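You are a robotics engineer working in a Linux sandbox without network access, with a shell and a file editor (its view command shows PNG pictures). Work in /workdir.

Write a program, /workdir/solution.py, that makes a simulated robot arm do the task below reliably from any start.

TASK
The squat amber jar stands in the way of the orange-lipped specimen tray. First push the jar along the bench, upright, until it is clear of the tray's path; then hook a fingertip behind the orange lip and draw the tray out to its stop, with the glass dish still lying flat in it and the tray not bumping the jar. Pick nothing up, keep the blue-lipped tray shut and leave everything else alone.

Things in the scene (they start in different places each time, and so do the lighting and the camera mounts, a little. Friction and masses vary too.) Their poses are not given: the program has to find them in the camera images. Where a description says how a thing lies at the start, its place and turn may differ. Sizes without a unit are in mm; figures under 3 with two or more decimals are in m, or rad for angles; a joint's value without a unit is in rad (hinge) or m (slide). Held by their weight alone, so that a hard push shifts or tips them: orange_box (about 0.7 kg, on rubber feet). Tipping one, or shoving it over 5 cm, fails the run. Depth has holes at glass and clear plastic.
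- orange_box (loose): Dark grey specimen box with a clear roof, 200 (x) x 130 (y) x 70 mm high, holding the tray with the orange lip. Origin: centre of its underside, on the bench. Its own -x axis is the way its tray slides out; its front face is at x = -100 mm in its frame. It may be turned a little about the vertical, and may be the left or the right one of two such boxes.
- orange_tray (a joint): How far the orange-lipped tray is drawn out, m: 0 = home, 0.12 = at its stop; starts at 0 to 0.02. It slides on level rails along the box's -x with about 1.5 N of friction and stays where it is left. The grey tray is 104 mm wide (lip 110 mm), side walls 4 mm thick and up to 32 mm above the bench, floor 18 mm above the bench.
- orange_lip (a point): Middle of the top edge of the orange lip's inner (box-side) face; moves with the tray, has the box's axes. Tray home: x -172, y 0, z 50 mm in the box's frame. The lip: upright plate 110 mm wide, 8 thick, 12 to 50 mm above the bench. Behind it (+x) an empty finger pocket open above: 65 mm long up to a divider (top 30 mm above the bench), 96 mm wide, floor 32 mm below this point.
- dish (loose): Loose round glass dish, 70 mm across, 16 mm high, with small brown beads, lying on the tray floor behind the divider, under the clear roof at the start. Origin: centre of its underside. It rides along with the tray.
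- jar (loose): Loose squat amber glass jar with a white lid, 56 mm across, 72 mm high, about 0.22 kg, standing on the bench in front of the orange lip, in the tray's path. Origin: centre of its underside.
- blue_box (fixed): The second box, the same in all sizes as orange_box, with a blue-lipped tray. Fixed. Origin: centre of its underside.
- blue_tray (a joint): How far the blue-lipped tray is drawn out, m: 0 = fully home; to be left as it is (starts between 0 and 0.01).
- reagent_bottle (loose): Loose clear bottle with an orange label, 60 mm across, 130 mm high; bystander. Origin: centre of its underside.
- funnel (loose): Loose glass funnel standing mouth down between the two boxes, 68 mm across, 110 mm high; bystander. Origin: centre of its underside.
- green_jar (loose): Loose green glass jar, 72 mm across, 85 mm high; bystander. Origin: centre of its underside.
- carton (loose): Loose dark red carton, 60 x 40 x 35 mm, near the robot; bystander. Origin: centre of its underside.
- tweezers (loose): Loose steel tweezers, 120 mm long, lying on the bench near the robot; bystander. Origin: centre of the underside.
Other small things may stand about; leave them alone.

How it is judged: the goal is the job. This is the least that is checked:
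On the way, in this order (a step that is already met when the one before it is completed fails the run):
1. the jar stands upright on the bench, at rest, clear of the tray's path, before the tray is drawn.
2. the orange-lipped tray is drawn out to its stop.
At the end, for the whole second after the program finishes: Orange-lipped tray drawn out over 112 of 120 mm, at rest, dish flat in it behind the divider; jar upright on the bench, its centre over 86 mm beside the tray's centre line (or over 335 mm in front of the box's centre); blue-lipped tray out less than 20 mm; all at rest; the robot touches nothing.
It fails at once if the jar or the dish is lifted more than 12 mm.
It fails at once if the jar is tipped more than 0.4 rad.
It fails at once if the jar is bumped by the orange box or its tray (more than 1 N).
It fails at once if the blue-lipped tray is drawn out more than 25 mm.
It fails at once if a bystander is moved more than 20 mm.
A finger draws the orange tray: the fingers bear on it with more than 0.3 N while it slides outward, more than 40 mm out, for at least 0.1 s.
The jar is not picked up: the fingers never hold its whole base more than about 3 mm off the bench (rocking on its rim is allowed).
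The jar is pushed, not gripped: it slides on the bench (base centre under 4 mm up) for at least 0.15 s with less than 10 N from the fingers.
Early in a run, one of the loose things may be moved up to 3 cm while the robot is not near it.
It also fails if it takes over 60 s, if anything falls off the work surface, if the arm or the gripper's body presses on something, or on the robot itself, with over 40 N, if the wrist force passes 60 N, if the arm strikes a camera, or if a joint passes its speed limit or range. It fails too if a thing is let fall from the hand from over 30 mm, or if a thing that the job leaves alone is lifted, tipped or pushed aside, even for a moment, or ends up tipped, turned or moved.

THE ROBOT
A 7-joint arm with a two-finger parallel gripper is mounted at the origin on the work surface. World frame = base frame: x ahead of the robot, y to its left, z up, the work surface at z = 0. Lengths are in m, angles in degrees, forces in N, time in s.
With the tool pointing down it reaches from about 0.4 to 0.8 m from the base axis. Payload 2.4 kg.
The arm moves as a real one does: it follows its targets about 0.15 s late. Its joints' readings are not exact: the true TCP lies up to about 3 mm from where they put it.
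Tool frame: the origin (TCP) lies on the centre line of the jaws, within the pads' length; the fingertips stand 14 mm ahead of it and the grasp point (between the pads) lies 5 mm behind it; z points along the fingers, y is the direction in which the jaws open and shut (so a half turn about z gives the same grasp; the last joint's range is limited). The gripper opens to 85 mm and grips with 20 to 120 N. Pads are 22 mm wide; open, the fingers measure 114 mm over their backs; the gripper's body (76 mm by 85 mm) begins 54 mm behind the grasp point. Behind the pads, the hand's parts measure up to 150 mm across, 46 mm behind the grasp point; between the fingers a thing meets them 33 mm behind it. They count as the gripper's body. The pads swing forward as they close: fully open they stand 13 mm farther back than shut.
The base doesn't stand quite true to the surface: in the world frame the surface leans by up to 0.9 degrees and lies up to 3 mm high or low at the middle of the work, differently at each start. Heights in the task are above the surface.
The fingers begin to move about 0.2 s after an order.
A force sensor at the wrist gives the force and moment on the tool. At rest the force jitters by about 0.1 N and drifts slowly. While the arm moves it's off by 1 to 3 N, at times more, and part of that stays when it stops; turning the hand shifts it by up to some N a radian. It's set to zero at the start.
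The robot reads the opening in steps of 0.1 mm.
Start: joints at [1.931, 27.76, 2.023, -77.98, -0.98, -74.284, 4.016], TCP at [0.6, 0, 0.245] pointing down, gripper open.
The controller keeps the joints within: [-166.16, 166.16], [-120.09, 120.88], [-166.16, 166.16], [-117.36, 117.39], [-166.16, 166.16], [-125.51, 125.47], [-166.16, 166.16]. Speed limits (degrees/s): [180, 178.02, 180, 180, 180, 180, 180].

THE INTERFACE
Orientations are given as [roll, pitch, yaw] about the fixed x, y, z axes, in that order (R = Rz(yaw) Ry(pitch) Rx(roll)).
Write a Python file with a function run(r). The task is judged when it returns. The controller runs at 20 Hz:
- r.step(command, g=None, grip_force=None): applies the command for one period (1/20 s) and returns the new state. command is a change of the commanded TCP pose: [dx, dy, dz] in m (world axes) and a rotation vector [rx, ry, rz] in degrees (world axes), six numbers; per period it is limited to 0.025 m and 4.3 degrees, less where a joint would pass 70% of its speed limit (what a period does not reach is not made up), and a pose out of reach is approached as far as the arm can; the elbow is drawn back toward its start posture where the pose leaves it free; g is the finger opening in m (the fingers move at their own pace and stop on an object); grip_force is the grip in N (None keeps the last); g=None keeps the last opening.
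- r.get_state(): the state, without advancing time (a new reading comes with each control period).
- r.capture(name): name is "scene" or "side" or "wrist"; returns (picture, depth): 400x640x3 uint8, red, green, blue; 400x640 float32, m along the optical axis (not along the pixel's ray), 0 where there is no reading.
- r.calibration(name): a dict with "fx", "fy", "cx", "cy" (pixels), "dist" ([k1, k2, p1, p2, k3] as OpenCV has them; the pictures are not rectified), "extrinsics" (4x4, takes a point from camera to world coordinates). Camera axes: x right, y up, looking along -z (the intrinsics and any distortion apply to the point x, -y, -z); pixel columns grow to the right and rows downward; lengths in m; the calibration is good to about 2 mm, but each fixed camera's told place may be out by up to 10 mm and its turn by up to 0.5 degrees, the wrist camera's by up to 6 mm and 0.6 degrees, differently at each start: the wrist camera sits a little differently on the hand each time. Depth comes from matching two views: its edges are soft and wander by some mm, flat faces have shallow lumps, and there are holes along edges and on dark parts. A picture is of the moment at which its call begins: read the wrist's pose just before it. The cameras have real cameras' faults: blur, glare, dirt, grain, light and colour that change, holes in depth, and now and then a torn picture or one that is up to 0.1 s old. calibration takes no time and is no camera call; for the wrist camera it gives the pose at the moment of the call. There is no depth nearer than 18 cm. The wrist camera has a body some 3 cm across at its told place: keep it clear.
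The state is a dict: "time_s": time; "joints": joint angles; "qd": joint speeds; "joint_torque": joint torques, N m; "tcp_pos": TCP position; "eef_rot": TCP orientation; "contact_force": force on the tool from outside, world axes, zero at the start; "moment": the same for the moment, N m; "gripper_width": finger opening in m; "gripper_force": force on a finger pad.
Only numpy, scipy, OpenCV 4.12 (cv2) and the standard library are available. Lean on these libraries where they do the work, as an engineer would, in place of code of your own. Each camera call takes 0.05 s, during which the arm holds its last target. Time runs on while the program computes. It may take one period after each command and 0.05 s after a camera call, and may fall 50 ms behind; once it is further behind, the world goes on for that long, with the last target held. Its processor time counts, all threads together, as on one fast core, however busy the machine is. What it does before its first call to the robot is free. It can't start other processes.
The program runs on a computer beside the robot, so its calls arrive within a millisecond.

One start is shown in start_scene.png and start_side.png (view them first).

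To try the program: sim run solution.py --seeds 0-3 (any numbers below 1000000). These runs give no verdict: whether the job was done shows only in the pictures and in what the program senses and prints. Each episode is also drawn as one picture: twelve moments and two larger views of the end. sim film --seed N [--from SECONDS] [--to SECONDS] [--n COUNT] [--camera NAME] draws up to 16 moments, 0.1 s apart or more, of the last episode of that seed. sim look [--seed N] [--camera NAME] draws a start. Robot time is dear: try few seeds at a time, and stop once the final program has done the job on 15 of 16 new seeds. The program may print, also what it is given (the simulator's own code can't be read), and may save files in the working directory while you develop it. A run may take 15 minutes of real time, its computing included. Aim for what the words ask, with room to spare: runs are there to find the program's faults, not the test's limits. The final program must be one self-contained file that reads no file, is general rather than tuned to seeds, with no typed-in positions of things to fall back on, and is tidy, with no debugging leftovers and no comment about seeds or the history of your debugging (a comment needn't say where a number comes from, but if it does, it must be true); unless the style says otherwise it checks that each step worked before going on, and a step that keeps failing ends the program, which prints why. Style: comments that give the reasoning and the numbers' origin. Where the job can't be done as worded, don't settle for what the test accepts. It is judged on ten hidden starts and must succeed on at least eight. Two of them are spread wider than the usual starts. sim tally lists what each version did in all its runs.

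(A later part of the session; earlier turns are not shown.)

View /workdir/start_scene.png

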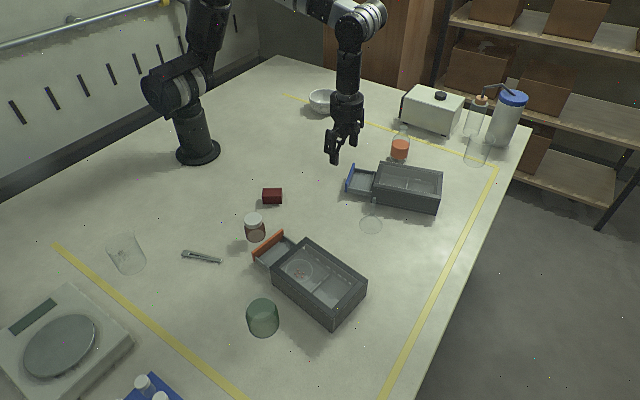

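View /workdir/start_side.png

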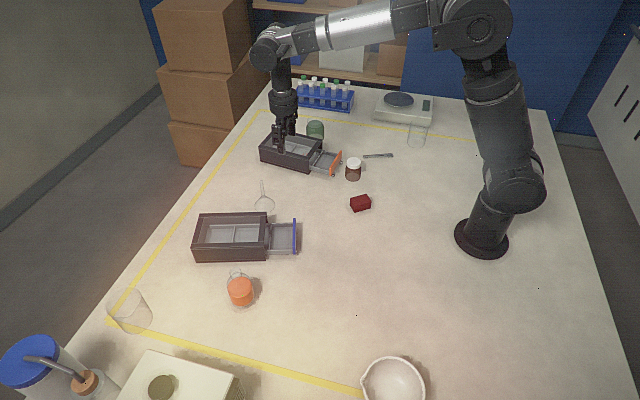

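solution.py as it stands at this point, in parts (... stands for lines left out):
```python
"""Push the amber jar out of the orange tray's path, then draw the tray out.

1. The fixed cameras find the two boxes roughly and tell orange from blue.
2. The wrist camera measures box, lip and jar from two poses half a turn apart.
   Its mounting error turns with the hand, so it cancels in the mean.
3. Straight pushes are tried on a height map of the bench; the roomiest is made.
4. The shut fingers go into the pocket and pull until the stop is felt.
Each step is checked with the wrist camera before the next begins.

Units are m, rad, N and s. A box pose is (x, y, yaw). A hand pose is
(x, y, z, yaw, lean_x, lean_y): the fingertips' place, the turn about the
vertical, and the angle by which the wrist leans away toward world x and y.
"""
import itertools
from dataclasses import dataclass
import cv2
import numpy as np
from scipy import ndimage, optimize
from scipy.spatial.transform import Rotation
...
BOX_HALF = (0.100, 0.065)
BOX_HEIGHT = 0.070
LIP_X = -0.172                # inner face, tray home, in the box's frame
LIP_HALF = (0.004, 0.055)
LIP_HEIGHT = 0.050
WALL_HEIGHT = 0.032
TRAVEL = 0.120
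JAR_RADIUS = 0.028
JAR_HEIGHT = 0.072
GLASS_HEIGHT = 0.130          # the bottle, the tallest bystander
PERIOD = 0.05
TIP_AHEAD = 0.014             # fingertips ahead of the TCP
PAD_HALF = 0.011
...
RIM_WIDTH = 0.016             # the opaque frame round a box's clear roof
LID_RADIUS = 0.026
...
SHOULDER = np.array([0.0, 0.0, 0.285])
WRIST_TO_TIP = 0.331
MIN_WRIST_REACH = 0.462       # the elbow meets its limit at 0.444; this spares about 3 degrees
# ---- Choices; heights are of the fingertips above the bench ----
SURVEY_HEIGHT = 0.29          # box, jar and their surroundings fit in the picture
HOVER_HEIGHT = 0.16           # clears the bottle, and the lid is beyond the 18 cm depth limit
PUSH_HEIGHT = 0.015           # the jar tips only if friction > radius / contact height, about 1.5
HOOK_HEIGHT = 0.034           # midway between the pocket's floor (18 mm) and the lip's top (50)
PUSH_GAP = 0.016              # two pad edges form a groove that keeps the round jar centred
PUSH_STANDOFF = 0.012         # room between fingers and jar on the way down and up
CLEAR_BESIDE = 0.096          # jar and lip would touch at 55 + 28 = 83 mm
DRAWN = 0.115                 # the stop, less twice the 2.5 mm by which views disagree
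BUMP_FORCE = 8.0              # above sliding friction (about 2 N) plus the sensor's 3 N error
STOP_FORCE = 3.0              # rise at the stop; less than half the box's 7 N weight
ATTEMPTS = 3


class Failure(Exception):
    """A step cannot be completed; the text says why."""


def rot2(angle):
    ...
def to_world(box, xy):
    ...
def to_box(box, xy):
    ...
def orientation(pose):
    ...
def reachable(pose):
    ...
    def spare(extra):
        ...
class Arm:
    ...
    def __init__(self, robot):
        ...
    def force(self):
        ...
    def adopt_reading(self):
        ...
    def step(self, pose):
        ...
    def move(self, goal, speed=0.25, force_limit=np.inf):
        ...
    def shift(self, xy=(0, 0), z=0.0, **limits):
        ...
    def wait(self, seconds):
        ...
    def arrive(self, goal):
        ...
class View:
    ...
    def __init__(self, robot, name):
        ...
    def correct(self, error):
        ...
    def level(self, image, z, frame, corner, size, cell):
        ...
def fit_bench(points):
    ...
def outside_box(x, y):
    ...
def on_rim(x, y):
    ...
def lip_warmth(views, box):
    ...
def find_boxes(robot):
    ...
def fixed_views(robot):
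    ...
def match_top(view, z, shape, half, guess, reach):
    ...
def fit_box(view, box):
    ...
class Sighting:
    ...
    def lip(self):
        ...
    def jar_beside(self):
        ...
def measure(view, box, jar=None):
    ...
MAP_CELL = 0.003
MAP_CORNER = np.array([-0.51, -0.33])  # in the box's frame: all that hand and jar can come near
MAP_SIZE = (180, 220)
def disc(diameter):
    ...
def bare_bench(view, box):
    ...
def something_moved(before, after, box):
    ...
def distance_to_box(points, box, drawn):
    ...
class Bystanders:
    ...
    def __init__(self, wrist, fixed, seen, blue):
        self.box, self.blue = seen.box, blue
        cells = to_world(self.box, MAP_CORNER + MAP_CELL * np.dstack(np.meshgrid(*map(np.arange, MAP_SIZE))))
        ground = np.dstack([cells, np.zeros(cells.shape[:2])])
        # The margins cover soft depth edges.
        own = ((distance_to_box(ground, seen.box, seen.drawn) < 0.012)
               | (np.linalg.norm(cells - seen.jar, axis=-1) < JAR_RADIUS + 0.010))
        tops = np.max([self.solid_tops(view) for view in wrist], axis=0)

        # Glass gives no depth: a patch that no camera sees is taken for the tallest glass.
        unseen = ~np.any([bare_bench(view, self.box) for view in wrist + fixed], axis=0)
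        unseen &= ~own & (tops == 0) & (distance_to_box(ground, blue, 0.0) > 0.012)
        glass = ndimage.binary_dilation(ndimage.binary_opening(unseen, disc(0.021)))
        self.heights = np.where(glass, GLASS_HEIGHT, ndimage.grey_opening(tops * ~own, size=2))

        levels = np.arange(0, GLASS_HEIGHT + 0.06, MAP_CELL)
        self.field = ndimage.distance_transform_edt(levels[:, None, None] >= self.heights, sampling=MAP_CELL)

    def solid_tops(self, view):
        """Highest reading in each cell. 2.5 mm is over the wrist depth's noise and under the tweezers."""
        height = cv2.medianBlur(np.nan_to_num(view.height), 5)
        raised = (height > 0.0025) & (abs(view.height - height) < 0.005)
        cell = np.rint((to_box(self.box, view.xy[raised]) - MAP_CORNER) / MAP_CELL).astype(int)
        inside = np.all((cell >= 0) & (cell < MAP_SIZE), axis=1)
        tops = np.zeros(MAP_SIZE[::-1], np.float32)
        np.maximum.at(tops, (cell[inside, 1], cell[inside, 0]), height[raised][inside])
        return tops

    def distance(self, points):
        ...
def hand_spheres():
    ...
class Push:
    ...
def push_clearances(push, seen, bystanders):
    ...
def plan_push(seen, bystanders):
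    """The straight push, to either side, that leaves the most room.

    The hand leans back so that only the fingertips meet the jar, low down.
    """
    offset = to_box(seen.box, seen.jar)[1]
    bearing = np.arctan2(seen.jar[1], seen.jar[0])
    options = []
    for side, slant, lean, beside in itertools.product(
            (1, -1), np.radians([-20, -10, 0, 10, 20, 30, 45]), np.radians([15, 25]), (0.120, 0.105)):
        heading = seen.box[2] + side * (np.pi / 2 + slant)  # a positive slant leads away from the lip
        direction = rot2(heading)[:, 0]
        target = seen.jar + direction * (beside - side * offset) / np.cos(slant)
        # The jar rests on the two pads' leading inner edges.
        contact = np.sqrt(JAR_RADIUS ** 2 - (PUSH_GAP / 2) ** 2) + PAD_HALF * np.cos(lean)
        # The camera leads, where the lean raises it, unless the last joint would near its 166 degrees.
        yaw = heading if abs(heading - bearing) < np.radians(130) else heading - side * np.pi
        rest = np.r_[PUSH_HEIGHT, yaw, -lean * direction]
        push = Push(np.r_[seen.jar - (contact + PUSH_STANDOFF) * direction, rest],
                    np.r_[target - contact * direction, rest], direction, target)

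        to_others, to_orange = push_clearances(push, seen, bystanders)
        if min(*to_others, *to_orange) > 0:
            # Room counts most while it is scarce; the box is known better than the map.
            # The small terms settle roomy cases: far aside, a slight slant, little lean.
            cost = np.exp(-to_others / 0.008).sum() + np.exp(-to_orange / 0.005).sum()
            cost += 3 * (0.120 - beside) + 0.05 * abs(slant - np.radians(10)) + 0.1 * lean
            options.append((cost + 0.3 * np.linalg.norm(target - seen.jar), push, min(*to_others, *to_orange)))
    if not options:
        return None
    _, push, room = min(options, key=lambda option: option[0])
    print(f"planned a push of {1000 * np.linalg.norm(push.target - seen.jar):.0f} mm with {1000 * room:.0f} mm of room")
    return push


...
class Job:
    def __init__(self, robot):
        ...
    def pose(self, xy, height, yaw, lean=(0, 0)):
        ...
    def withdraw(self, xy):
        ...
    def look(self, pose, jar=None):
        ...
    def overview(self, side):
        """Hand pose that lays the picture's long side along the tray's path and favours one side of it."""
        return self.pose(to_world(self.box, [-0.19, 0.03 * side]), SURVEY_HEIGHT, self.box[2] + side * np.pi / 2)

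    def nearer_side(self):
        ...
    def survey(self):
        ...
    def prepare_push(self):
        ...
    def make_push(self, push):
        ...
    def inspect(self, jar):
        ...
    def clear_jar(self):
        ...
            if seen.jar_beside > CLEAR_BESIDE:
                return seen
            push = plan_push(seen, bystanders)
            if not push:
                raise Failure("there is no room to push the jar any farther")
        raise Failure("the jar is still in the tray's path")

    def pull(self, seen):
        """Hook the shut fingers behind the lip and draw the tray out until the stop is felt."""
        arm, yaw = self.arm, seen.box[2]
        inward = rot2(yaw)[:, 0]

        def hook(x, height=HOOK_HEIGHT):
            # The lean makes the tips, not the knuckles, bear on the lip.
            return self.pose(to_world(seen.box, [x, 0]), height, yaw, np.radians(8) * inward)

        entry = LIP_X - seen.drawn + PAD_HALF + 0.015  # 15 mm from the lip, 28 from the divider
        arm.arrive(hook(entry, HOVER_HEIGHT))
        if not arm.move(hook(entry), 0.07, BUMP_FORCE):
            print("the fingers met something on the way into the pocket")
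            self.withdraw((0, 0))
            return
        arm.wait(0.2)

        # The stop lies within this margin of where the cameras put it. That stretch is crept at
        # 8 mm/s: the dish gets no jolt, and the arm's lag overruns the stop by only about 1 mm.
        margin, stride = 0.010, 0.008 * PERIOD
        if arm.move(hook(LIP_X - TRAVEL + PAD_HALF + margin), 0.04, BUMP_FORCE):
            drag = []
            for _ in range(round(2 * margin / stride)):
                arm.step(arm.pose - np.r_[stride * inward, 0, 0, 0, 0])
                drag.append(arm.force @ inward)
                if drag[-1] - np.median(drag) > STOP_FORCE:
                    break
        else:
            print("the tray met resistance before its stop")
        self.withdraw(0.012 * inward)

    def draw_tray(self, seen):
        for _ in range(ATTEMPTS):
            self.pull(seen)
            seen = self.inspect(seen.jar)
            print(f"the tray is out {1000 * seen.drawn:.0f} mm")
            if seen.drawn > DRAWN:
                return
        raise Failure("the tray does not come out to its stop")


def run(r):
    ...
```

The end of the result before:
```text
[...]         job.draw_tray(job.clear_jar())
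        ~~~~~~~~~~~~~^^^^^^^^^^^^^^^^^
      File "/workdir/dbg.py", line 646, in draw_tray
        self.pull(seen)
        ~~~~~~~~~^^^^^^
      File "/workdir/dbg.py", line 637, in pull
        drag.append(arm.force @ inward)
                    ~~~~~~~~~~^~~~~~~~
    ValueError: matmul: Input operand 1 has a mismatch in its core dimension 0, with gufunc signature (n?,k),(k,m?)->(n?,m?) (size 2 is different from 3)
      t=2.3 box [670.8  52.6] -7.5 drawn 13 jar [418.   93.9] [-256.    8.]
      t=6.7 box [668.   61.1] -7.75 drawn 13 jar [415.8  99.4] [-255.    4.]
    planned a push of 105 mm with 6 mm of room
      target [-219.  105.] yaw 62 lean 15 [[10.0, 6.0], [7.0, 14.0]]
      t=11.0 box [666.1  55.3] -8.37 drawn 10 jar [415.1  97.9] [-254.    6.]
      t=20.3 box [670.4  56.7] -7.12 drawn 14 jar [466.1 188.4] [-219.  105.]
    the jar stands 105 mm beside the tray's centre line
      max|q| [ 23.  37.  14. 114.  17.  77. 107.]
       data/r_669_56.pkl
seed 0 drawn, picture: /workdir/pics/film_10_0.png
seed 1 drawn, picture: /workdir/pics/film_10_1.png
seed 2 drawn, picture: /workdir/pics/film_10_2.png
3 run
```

```bash
cd /workdir; sed -i 's/arm.force @ inward/arm.force[:2] @ inward/' solution.py
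cat > maps.py <<'E'
import sys,pickle,glob
from solution import *
class Fake:
    def __init__(s,caps): s.c=list(caps)
    def calibration(s,n): return s.c[0][1]
    def capture(s,n):
        c=s.c.pop(0); assert c[0]==n; return c[2],c[3]
def draw(seen,by,p):
    h=by.heights
    im=cv2.applyColorMap(np.clip(np.sqrt(h/0.13)*255,0,255).astype(np.uint8),cv2.COLORMAP_TURBO); im[h==0]=255
    im=cv2.resize(im,None,fx=2.5,fy=2.5,interpolation=0)
    px=lambda w:tuple(((to_box(seen.box,w)-MAP_CORNER)/MAP_CELL*2.5).astype(int).tolist())
    for b,d in((seen.box,seen.drawn),(by.blue,0.01)):
        for x0,x1,y in((-.1,.1,.065),(-.18-d,-.1,.055)):
            cv2.polylines(im,[np.array([px(to_world(b,q)) for q in((x0,y),(x1,y),(x1,-y),(x0,-y))])],True,(0,0,0))
    cv2.circle(im,px(seen.jar),23,(0,0,0))
    if p: cv2.circle(im,px(p.target),23,(0,150,0),2); cv2.line(im,px(p.start[:2]),px(p.end[:2]),(0,0,255),2)
    return cv2.copyMakeBorder(im,1,1,1,1,0)
def tile(ims,n=4):
    ims=ims+[ims[0]*0]*(-len(ims)%n)
    cv2.imwrite('m.png',np.vstack([np.hstack(ims[i:i+n]) for i in range(0,len(ims),n)]))
if __name__=='__main__':
  ims=[]
  for f in sys.argv[1:]:
    L=pickle.load(open(f,'rb')); r=Fake(L['caps'][6:]); s,_,blue,_=L['plans'][0]; seen=Sighting(**s)
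    a=View(r,'wrist'); fx=fixed_views(r); b=View(r,'wrist')
    for v in [a,b]+fx: v.correct(fit_box(v,seen.box)[1][:2]-seen.box[:2])
    by=Bystanders([a,b],fx,seen,blue); p=plan_push(seen,by)
    if p: print(f,(np.array(push_clearances(p,seen,by))*1e3).round().tolist())
    ims.append(draw(seen,by,p))
  tile(ims)
E
python3 maps.py data/r_*
```

View /workdir/m.png

```text
planned a push of 123 mm with 7 mm of room
data/r_659_206.pkl [[8.0, 11.0], [7.0, 10.0]]
planned a push of 116 mm with 8 mm of room
data/r_669_56.pkl [[8.0, 11.0], [11.0, 25.0]]
planned a push of 129 mm with 10 mm of room
data/r_688_-251.pkl [[10.0, 14.0], [18.0, 25.0]]
```

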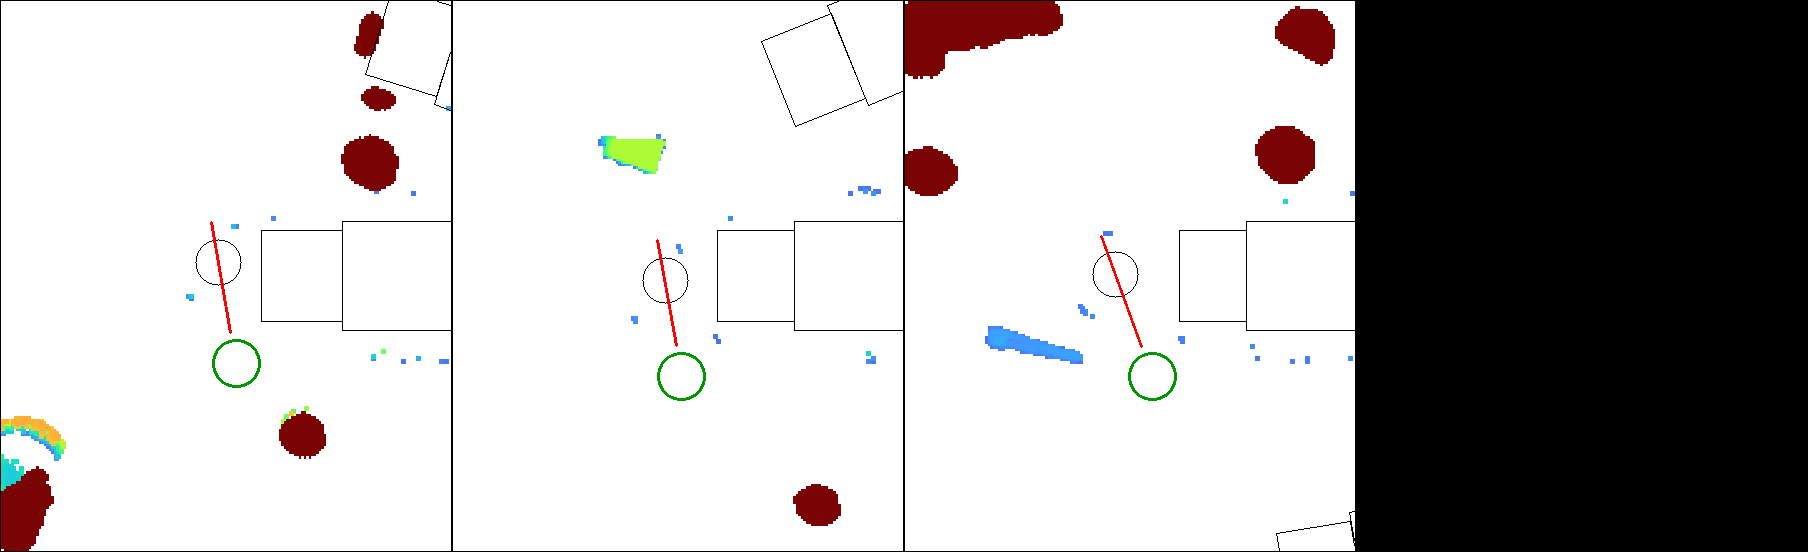

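```bash
cd /workdir; python3 - <<'E'
s=open('solution.py').read()
def rep(a,b):
    global s
    assert s.count(a)==1,a
    s=s.replace(a,b)
rep('''        tops = np.max([self.solid_tops(view) for view in wrist], axis=0)
''','''
        # 2.5 mm is over the wrist depth's noise and under the tweezers. The fixed
        # cameras are far coarser and count only where the wrist camera saw no bench.
        coarse = np.max([self.solid_tops(view, 0.015) for view in fixed], axis=0)
        coarse *= ~np.any([bare_bench(view, self.box) for view in wrist], axis=0)
        tops = np.max([coarse] + [self.solid_tops(view, 0.0025) for view in wrist], axis=0) * ~own
        patches, _ = ndimage.label(tops > 0, np.ones((3, 3)))
        tops[np.bincount(patches.ravel())[patches] * MAP_CELL ** 2 < 0.012 ** 2] = 0  # specks of noise
''')
rep('''        unseen &= ~own & (tops == 0) & (distance_to_box(ground, blue, 0.0) > 0.012)
        glass = ndimage.binary_dilation(ndimage.binary_opening(unseen, disc(0.021)))
        self.heights = np.where(glass, GLASS_HEIGHT, ndimage.grey_opening(tops * ~own, size=2))
''','''        unseen &= ~own & (fine == 0) & (distance_to_box(ground, blue, 0.0) > 0.012)
        glass = ndimage.binary_dilation(ndimage.binary_opening(unseen, disc(0.021)), iterations=2)
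        self.heights = np.where(glass, GLASS_HEIGHT, tops)
''')
rep('''        coarse = np.max(''','''        fine = np.max([self.solid_tops(view, 0.0025) for view in wrist], axis=0)
        coarse = np.max(''')
rep("np.max([coarse] + [self.solid_tops(view, 0.0025) for view in wrist], axis=0) * ~own","np.maximum(fine, coarse) * ~own")
rep('''    def solid_tops(self, view):
        """Highest reading in each cell. 2.5 mm is over the wrist depth's noise and under the tweezers."""
        height = cv2.medianBlur(np.nan_to_num(view.height), 5)
        raised = (height > 0.0025) & (abs(view.height - height) < 0.005)
''','''    def solid_tops(self, view, lowest):
        """Highest reading in each cell, from lowest up to the tallest bystander (above that is the arm)."""
        height = cv2.medianBlur(np.nan_to_num(view.height), 5)
        raised = (height > lowest) & (height < GLASS_HEIGHT + 0.01) & (abs(view.height - height) < 0.005)
        # Depth smears from an edge down to the bench behind it, so drop pixels next to much higher ones.
        raised &= cv2.dilate(height, np.ones((7, 7))) - height < 0.02
''')
rep("[-0.19, 0.03 * side]","[-0.19, 0.04 * side]")
open('solution.py','w').write(s)
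E
python3 maps.py data/r_*
```

View /workdir/m.png

```text
planned a push of 104 mm with 14 mm of room
data/r_659_206.pkl [[81.0, 53.0], [14.0, 23.0]]
planned a push of 114 mm with 14 mm of room
data/r_669_56.pkl [[63.0, 105.0], [14.0, 35.0]]
planned a push of 120 mm with 27 mm of room
data/r_688_-251.pkl [[50.0, 74.0], [27.0, 49.0]]
```

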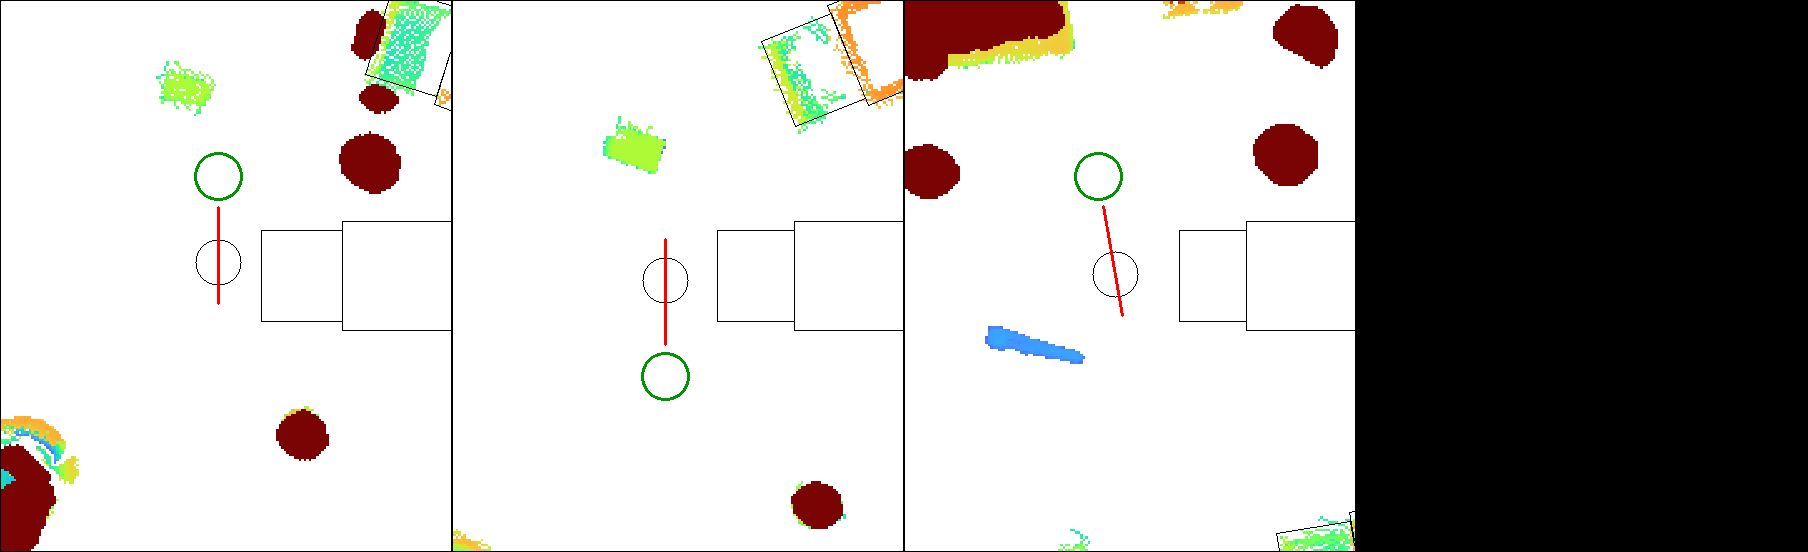

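```bash
cd /workdir; cat solution.py dbg_tail.py > dbg.py; for s in 2 16 27; do sim run dbg.py --seeds $s; done
```

```text
seed 2: ran (35.3 s, 0.85 s of it while the program computed)
  peaks (forces smoothed over 0.04 s; joint_speed as a share of its limit): {'wrist_N': 3.08, 'joint_speed': 0.49}
  printed:
      t=2.3 box [670.8  52.6] -7.5 drawn 13 jar [418.   93.9] [-256.    8.]
      t=6.7 box [668.   61.1] -7.75 drawn 13 jar [416.7  98.3] [-254.    3.]
    planned a push of 115 mm with 14 mm of room
      target [-255.  120.] yaw 82 lean 15 [[63.0, 102.0], [14.0, 34.0]]
      t=11.3 box [667.6  59. ] -5.88 drawn 11 jar [415.5  97.3] [-255.   12.]
      t=20.9 box [670.2  55.7] -7.88 drawn 14 jar [434.1 205.9] [-255.  116.]
    the jar stands 116 mm beside the tray's centre line
      t=33.8 box [660.5  58. ] -7.88 drawn 119 jar [433.2 207. ] [-246.  116.]
    the tray is out 119 mm
    done
      max|q| [ 34.  37.  14. 113.  20.  79. 120.]
       data/r_669_56.pkl
seed 2 drawn, picture: /workdir/pics/film_11_2.png
1 run
seed 16: ran (33.87 s, 0.62 s of it while the program computed)
  peaks (forces smoothed over 0.04 s; joint_speed as a share of its limit): {'wrist_N': 3.41, 'joint_speed': 0.48}
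  printed:
      t=2.4 box [ 656.7 -175.8] -2.75 drawn 17 jar [ 412.3 -137. ] [-246.   27.]
      t=6.7 box [ 657.  -168.8] -3.0 drawn 16 jar [ 413.4 -135. ] [-245.   21.]
    planned a push of 86 mm with 3 mm of room
      target [-216.  105.] yaw 67 lean 15 [[41.0, 15.0], [3.0, 7.0]]
      t=10.9 box [ 655.7 -174.2] -3.63 drawn 16 jar [ 411.9 -134.9] [-246.   24.]
      t=19.6 box [ 656.8 -173.3] -2.88 drawn 17 jar [445.8 -59.1] [-216.  103.]
    the jar stands 103 mm beside the tray's centre line
      t=32.4 box [ 646.8 -172.8] -3.12 drawn 119 jar [446.8 -59.1] [-206.  103.]
    the tray is out 119 mm
    done
      max|q| [ 31.  37.  16. 113.  20.  78. 113.]
       data/r_656_-172.pkl
seed 16 drawn, picture: /workdir/pics/film_12_16.png
1 run
seed 27: ran (32.23 s, 0.63 s of it while the program computed)
  peaks (forces smoothed over 0.04 s; joint_speed as a share of its limit): {'wrist_N': 3.03, 'joint_speed': 0.46}
  printed:
      t=2.4 box [ 766.5 -115.2] -3.25 drawn 19 jar [ 506.5 -107.4] [-260.   -7.]
      t=6.7 box [ 754.3 -117.3] -3.25 drawn 18 jar [ 498.2 -112.8] [-256.  -10.]
    planned a push of 111 mm with 21 mm of room
      target [-258. -120.] yaw -93 lean 15 [[36.0, 37.0], [21.0, 32.0]]
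      t=8.4 box [ 759.5 -115.2] -4.0 drawn 18 jar [ 503.4 -109.2] [-256.  -12.]
      t=17.9 box [ 759.4 -116.2] -2.75 drawn 18 jar [ 497.1 -220. ] [-257. -116.]
    the jar stands 116 mm beside the tray's centre line
      t=30.7 box [ 750.4 -115.7] -3.0 drawn 119 jar [ 496.1 -220. ] [-249. -117.]
    the tray is out 119 mm
    done
      max|q| [ 26.  44.  15. 105.  13.  82. 108.]
       data/r_760_-116.pkl
seed 27 drawn, picture: /workdir/pics/film_13_27.png
1 run
```

```bash
cd /workdir; cat > force.py <<'E'
import sys,pickle
from solution import *
ims=[]
for f in sys.argv[1:]:
    L=pickle.load(open(f,'rb')); box=L['plans'][-1][0]['box']; im=np.full((300,900,3),255,np.uint8); pts=[]
    for s in L['steps']:
        R=Rotation.from_euler('xyz',s['eef_rot'],degrees=True); e=s['tcp_pos']+R.apply([-0.011,0,0.014])
        if abs(np.radians(s['eef_rot'][2])-box[2])<0.4 and e[2]<0.06:
            pts.append([(LIP_X-to_box(box,e[:2])[0])*1e3,*(s['contact_force'][:2]@rot2(box[2])),s['contact_force'][2]])
    pts=np.array(pts)
    for x in range(-20,150,10): cv2.line(im,(x*5+120,0),(x*5+120,300),(220,)*3); cv2.putText(im,str(x),(x*5+120,295),0,.35,0)
    for y in range(-2,6): cv2.line(im,(0,210-y*40),(900,210-y*40),(220,)*3); cv2.putText(im,str(y),(0,210-y*40),0,.35,0)
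    for k,c in((3,(255,0,0)),(2,(0,160,0)),(1,(0,0,255))): cv2.polylines(im,[np.c_[pts[:,0]*5+120,210-pts[:,k]*40].astype(np.int32)],False,c)
    cv2.putText(im,f,(30,15),0,.4,0); ims.append(im)
ims+=[ims[0]*0]*(len(ims)%2)
cv2.imwrite('m.png',np.vstack([np.hstack(ims[i:i+2]) for i in range(0,len(ims),2)]))
E
python3 force.py data/r_669_56.pkl data/r_656_-172.pkl data/r_760_-116.pkl
```

View /workdir/m.png

View /workdir/pics/film_12_16.png

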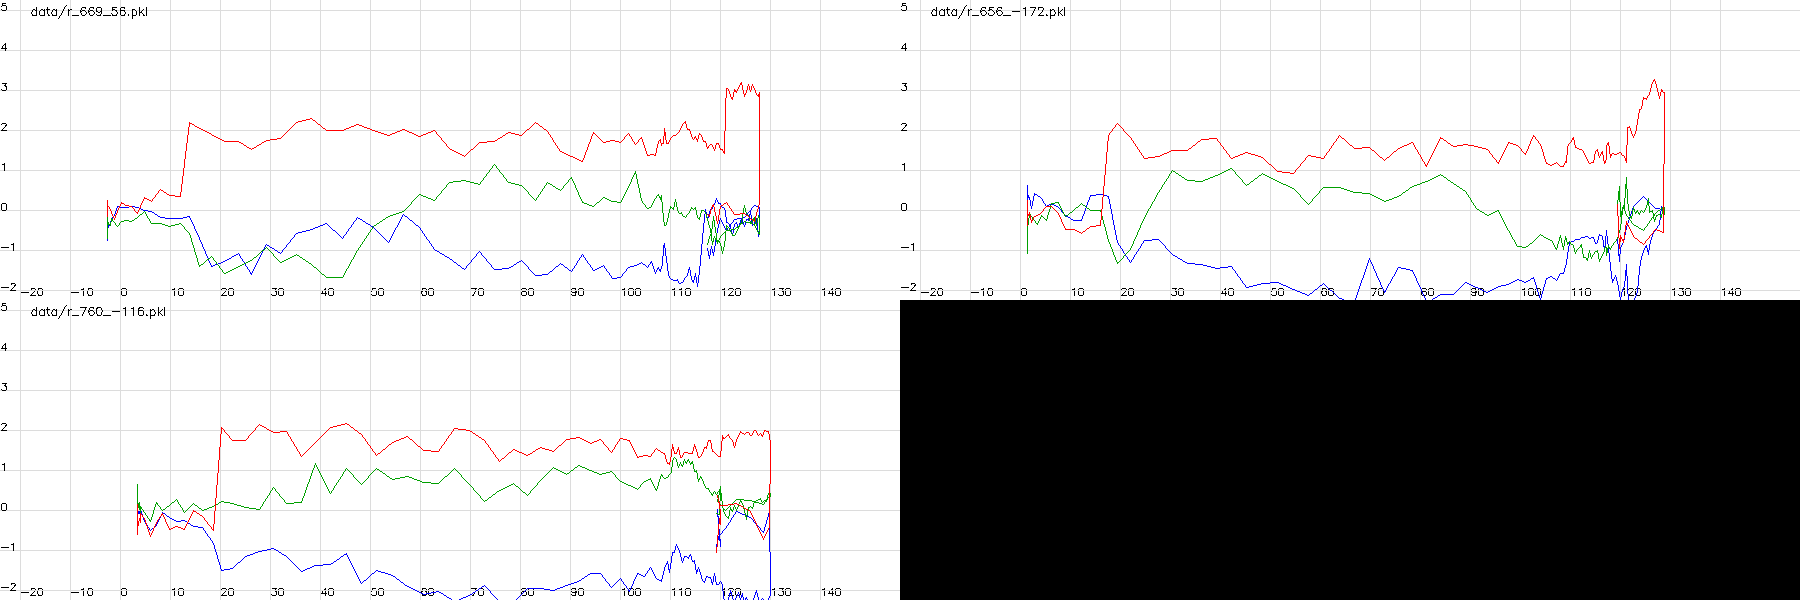

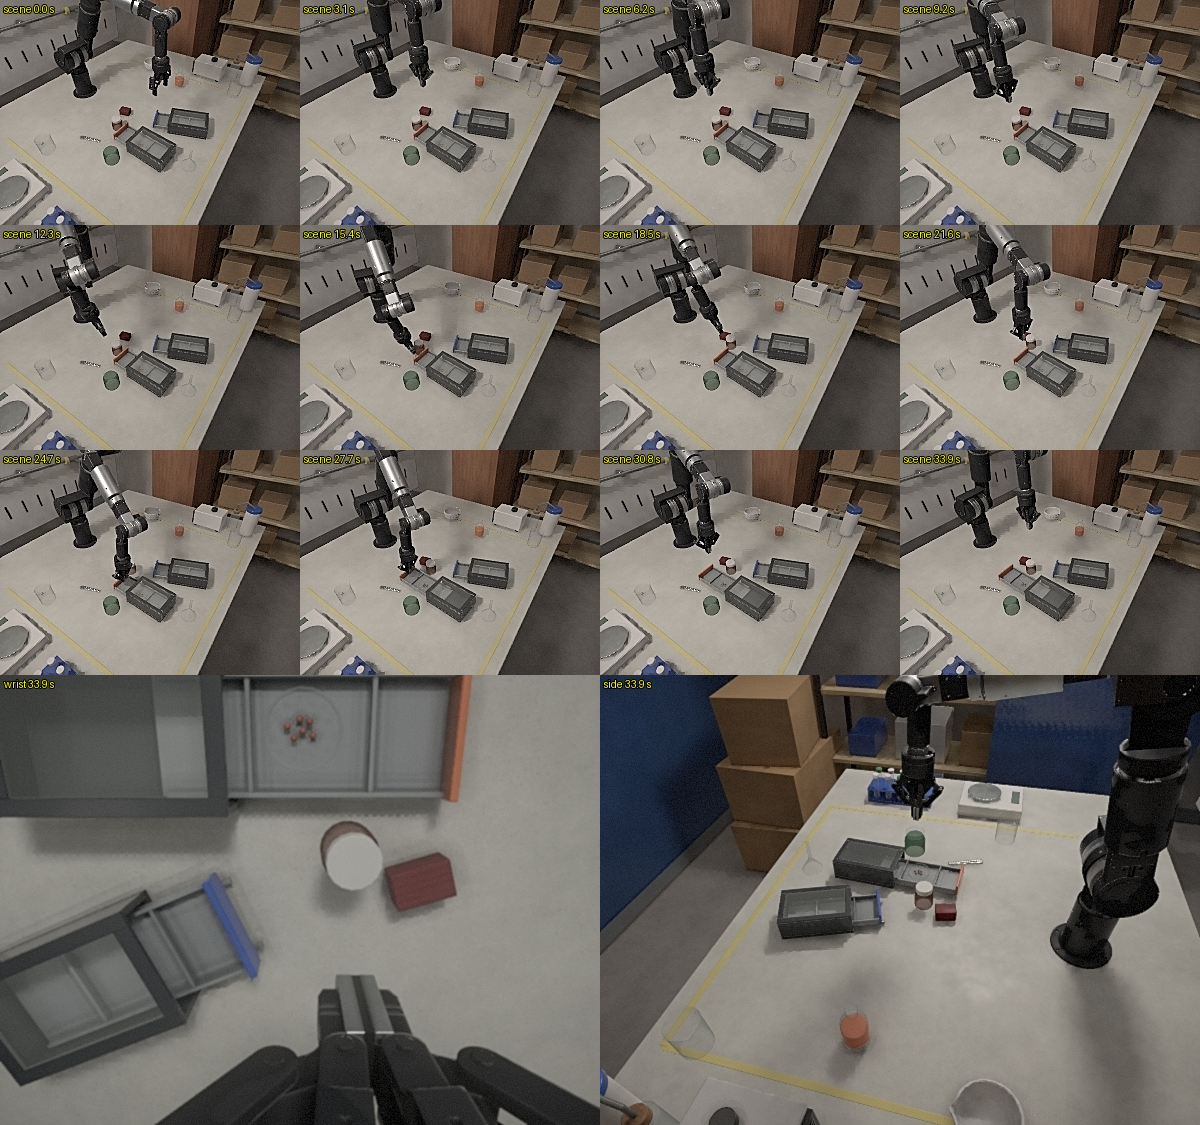

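```bash
cd /workdir; cat > ed.py <<'E'
s=open('solution.py').read()
def rep(a,b):
    global s
    assert s.count(a)==1,a
    s=s.replace(a,b); open('solution.py','w').write(s)
def between(a,b,new):
    i=s.index(a); j=s.index(b,i); rep(s[i:j],new)
E
python3 - <<'E'
from ed import *
between('    def pull(self, seen):','    def draw_tray','''    def pull(self, seen):
        """Hook the shut fingers behind the lip and draw the tray out to its stop.

        The box slides at 2 to 3 N, too near the tray's 1.5 N for the stop to be
        felt, so the stroke is set by the measured place of the box.
        """
        arm, yaw = self.arm, seen.box[2]
        inward = rot2(yaw)[:, 0]

        def hook(x, height):
            """Pose with the fingertips' leading edge at x; the lean keeps the knuckles off the lip."""
            pose = self.pose(to_world(seen.box, [x + PAD_HALF, 0]), height, yaw, np.radians(8) * inward)
            lean = reachable(pose)[4:] @ inward
            pose[:3] -= PAD_HALF * np.r_[(1 - np.cos(lean)) * inward, np.sin(lean)]
            return pose

        entry = LIP_X - seen.drawn + 0.015  # the fingers then stand 28 mm from the divider
        arm.arrive(hook(entry, HOVER_HEIGHT))
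        if not arm.move(hook(entry, HOOK_HEIGHT), 0.07, BUMP_FORCE):
            print("the fingers met something on the way into the pocket")
            self.withdraw((0, 0))
            return
        arm.wait(0.2)
        # The stroke slows toward its end, so the dish gets no jolt. It sinks by 1 mm:
        # pads that rose would lift the box and take the grip from its feet.
        if not arm.move(hook(LIP_X - TRAVEL - OVERDRAW, HOOK_HEIGHT - 0.001), 0.035, BUMP_FORCE):
            print("the tray met resistance")
        arm.wait(0.3)
        self.withdraw(0.012 * inward)

''')
rep("STOP_FORCE = 3.0              # rise at the stop; less than half the box's 7 N weight\n","")
rep("DRAWN = 0.115                 # the stop, less twice the 2.5 mm by which views disagree\n",
"OVERDRAW = 0.002              # the error of a measured place, so that the stop is really met\nDRAWN = TRAVEL - 0.004        # a tray at its stop is measured as out by at least this\n")
rep("pull until the stop is felt.\nEach","pull the tray to its stop.\nEach")
rep("np.radians([-20, -10, 0, 10, 20, 30, 45])","np.radians(SLANTS)")
rep("CLEAR_BESIDE =","SLANTS = (-25, -20, -15, -10, -5, 0, 5, 10, 15, 20, 30, 40, 50)  # degrees from straight sideways\nCLEAR_BESIDE =")
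E
python3 maps.py data/r_656_-172.pkl data/r_760_-116.pkl; cat solution.py dbg_tail.py > dbg.py; for s in 10 14 19 24; do sim run dbg.py --seeds $s; done
```

View /workdir/m.png

```text
planned a push of 84 mm with 5 mm of room
data/r_656_-172.pkl [[43.0, 10.0], [5.0, 11.0]]
planned a push of 111 mm with 21 mm of room
data/r_760_-116.pkl [[36.0, 37.0], [21.0, 32.0]]
seed 10: ran (32.71 s, 0.86 s of it while the program computed)
  peaks (forces smoothed over 0.04 s; joint_speed as a share of its limit): {'wrist_N': 2.59, 'joint_speed': 0.46}
  printed:
      t=2.5 box [743.6  58.8] -5.75 drawn 19 jar [499.3 108.5] [-248.   25.]
      t=6.8 box [752.2  63.9] -6.0 drawn 18 jar [510.7 110.4] [-245.   21.]
    planned a push of 82 mm with 6 mm of room
      target [-247.  105.] yaw 84 lean 15 [[15.0, 6.0], [11.0, 20.0]]
      t=11.3 box [748.   62.4] -5.62 drawn 18 jar [504.1 110.6] [-247.   24.]
      t=19.9 box [748.8  60.3] -6.38 drawn 20 jar [514.  187.5] [-247.  100.]
    the jar stands 100 mm beside the tray's centre line
      t=31.2 box [747.   62.5] -6.38 drawn 118 jar [515.  187.4] [-244.   98.]
    the tray is out 118 mm
    done
      max|q| [ 27.  44.  15. 108.  19.  82. 114.]
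       data/r_747_61.pkl
seed 10 drawn, picture: /workdir/pics/film_14_10.png
1 run
seed 14: ran (31.13 s, 0.73 s of it while the program computed)
  peaks (forces smoothed over 0.04 s; joint_speed as a share of its limit): {'wrist_N': 2.64, 'joint_speed': 0.47}
  printed:
      t=2.3 box [ 685.6 -250.3] 6.0 drawn 10 jar [ 433.1 -277.8] [-254.   -1.]
      t=6.6 box [ 689.  -253.9] 6.0 drawn 13 jar [ 431.3 -279. ] [-259.    2.]
    planned a push of 119 mm with 26 mm of room
      target [-256.  120.] yaw 96 lean 15 [[41.0, 31.0], [26.0, 37.0]]
      t=8.4 box [ 687.2 -251.1] 7.0 drawn 10 jar [ 432.1 -277.4] [-256.    5.]
      t=18.1 box [ 688.4 -253. ] 5.25 drawn 12 jar [ 421.9 -161.8] [-257.  115.]
    the jar stands 115 mm beside the tray's centre line
      t=29.6 box [ 685.5 -253.3] 5.75 drawn 120 jar [ 418.8 -161.2] [-256.  118.]
    the tray is out 120 mm
    done
      max|q| [ 44.  44.  14. 105.  13.  82. 139.]
       data/r_687_-252.pkl
seed 14 drawn, picture: /workdir/pics/film_15_14.png
1 run
seed 19: ran (33.39 s, 0.64 s of it while the program computed)
  peaks (forces smoothed over 0.04 s; joint_speed as a share of its limit): {'wrist_N': 3.48, 'joint_speed': 0.54}
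  printed:
      t=2.3 box [ 639.4 -264. ] -8.25 drawn 19 jar [ 392.2 -220. ] [-251.    8.]
      t=6.6 box [ 645.4 -264.8] -8.0 drawn 18 jar [ 399.5 -225.2] [-249.    5.]
    planned a push of 113 mm with 14 mm of room
      target [-250.  120.] yaw 82 lean 15 [[32.0, 56.0], [14.0, 23.0]]
      t=11.1 box [ 642.3 -265.4] -7.88 drawn 17 jar [ 395.7 -223.6] [-250.    8.]
      t=20.6 box [ 643.3 -265.5] -7.88 drawn 19 jar [ 413.4 -114. ] [-248.  119.]
    the jar stands 119 mm beside the tray's centre line
      t=31.9 box [ 643.3 -265.5] -8.63 drawn 119 jar [ 413.4 -114. ] [-250.  115.]
    the tray is out 119 mm
    done
      max|q| [ 43.  40.  17. 113.  19.  78. 130.]
       data/r_642_-264.pkl
seed 19 drawn, picture: /workdir/pics/film_16_19.png
1 run
seed 24: ran (31.42 s, 0.82 s of it while the program computed)
  peaks (forces smoothed over 0.04 s; joint_speed as a share of its limit): {'wrist_N': 2.64, 'joint_speed': 0.47}
  printed:
      t=2.5 box [681. -93.] -0.25 drawn 16 jar [432.  -85.9] [-249.    6.]
      t=6.8 box [ 691. -105.] 0.0 drawn 15 jar [ 445. -102.] [-246.    3.]
    planned a push of 126 mm with 7 mm of room
      target [-269. -120.] yaw -100 lean 15 [[12.0, 28.0], [7.0, 24.0]]
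      t=8.6 box [684. -97.] -0.62 drawn 15 jar [438.5 -94. ] [-246.    0.]
      t=18.5 box [685. -97.] 0.38 drawn 15 jar [ 418.  -214.9] [-268. -116.]
    the jar stands 116 mm beside the tray's centre line
      t=29.9 box [684. -98.] -0.12 drawn 118 jar [ 417.  -217.9] [-267. -121.]
    the tray is out 118 mm
    done
      max|q| [ 24.  38.  16. 113.  12.  78. 117.]
       data/r_686_-98.pkl
seed 24 drawn, picture: /workdir/pics/film_17_24.png
1 run
```

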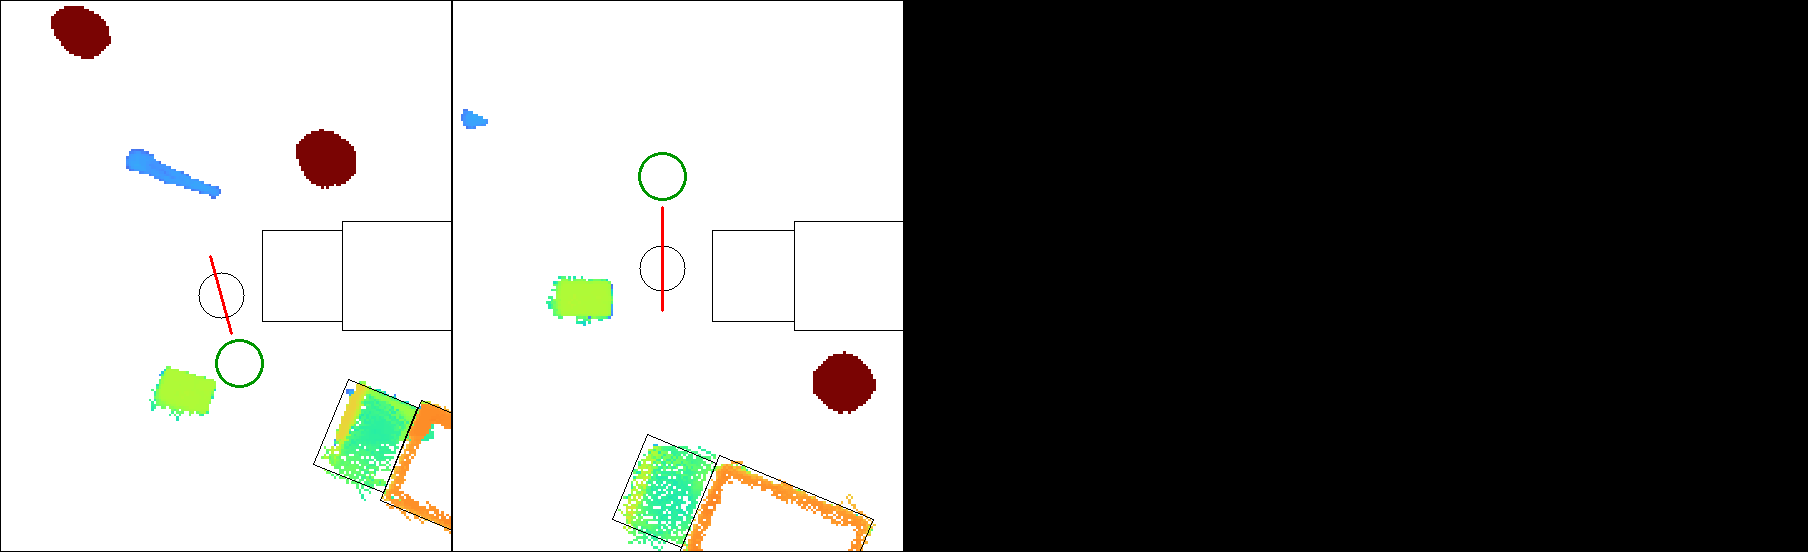

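```bash
cd /workdir; F="data/r_747_61.pkl data/r_686_-98.pkl data/r_642_-264.pkl data/r_687_-252.pkl"; python3 force.py $F; mv m.png m2.png; python3 maps.py $F
```

View /workdir/m.png

View /workdir/m2.png

```text
planned a push of 82 mm with 6 mm of room
data/r_747_61.pkl [[15.0, 6.0], [11.0, 20.0]]
planned a push of 126 mm with 7 mm of room
data/r_686_-98.pkl [[12.0, 28.0], [7.0, 24.0]]
planned a push of 113 mm with 14 mm of room
data/r_642_-264.pkl [[33.0, 57.0], [14.0, 23.0]]
planned a push of 119 mm with 26 mm of room
data/r_687_-252.pkl [[44.0, 34.0], [26.0, 37.0]]
```

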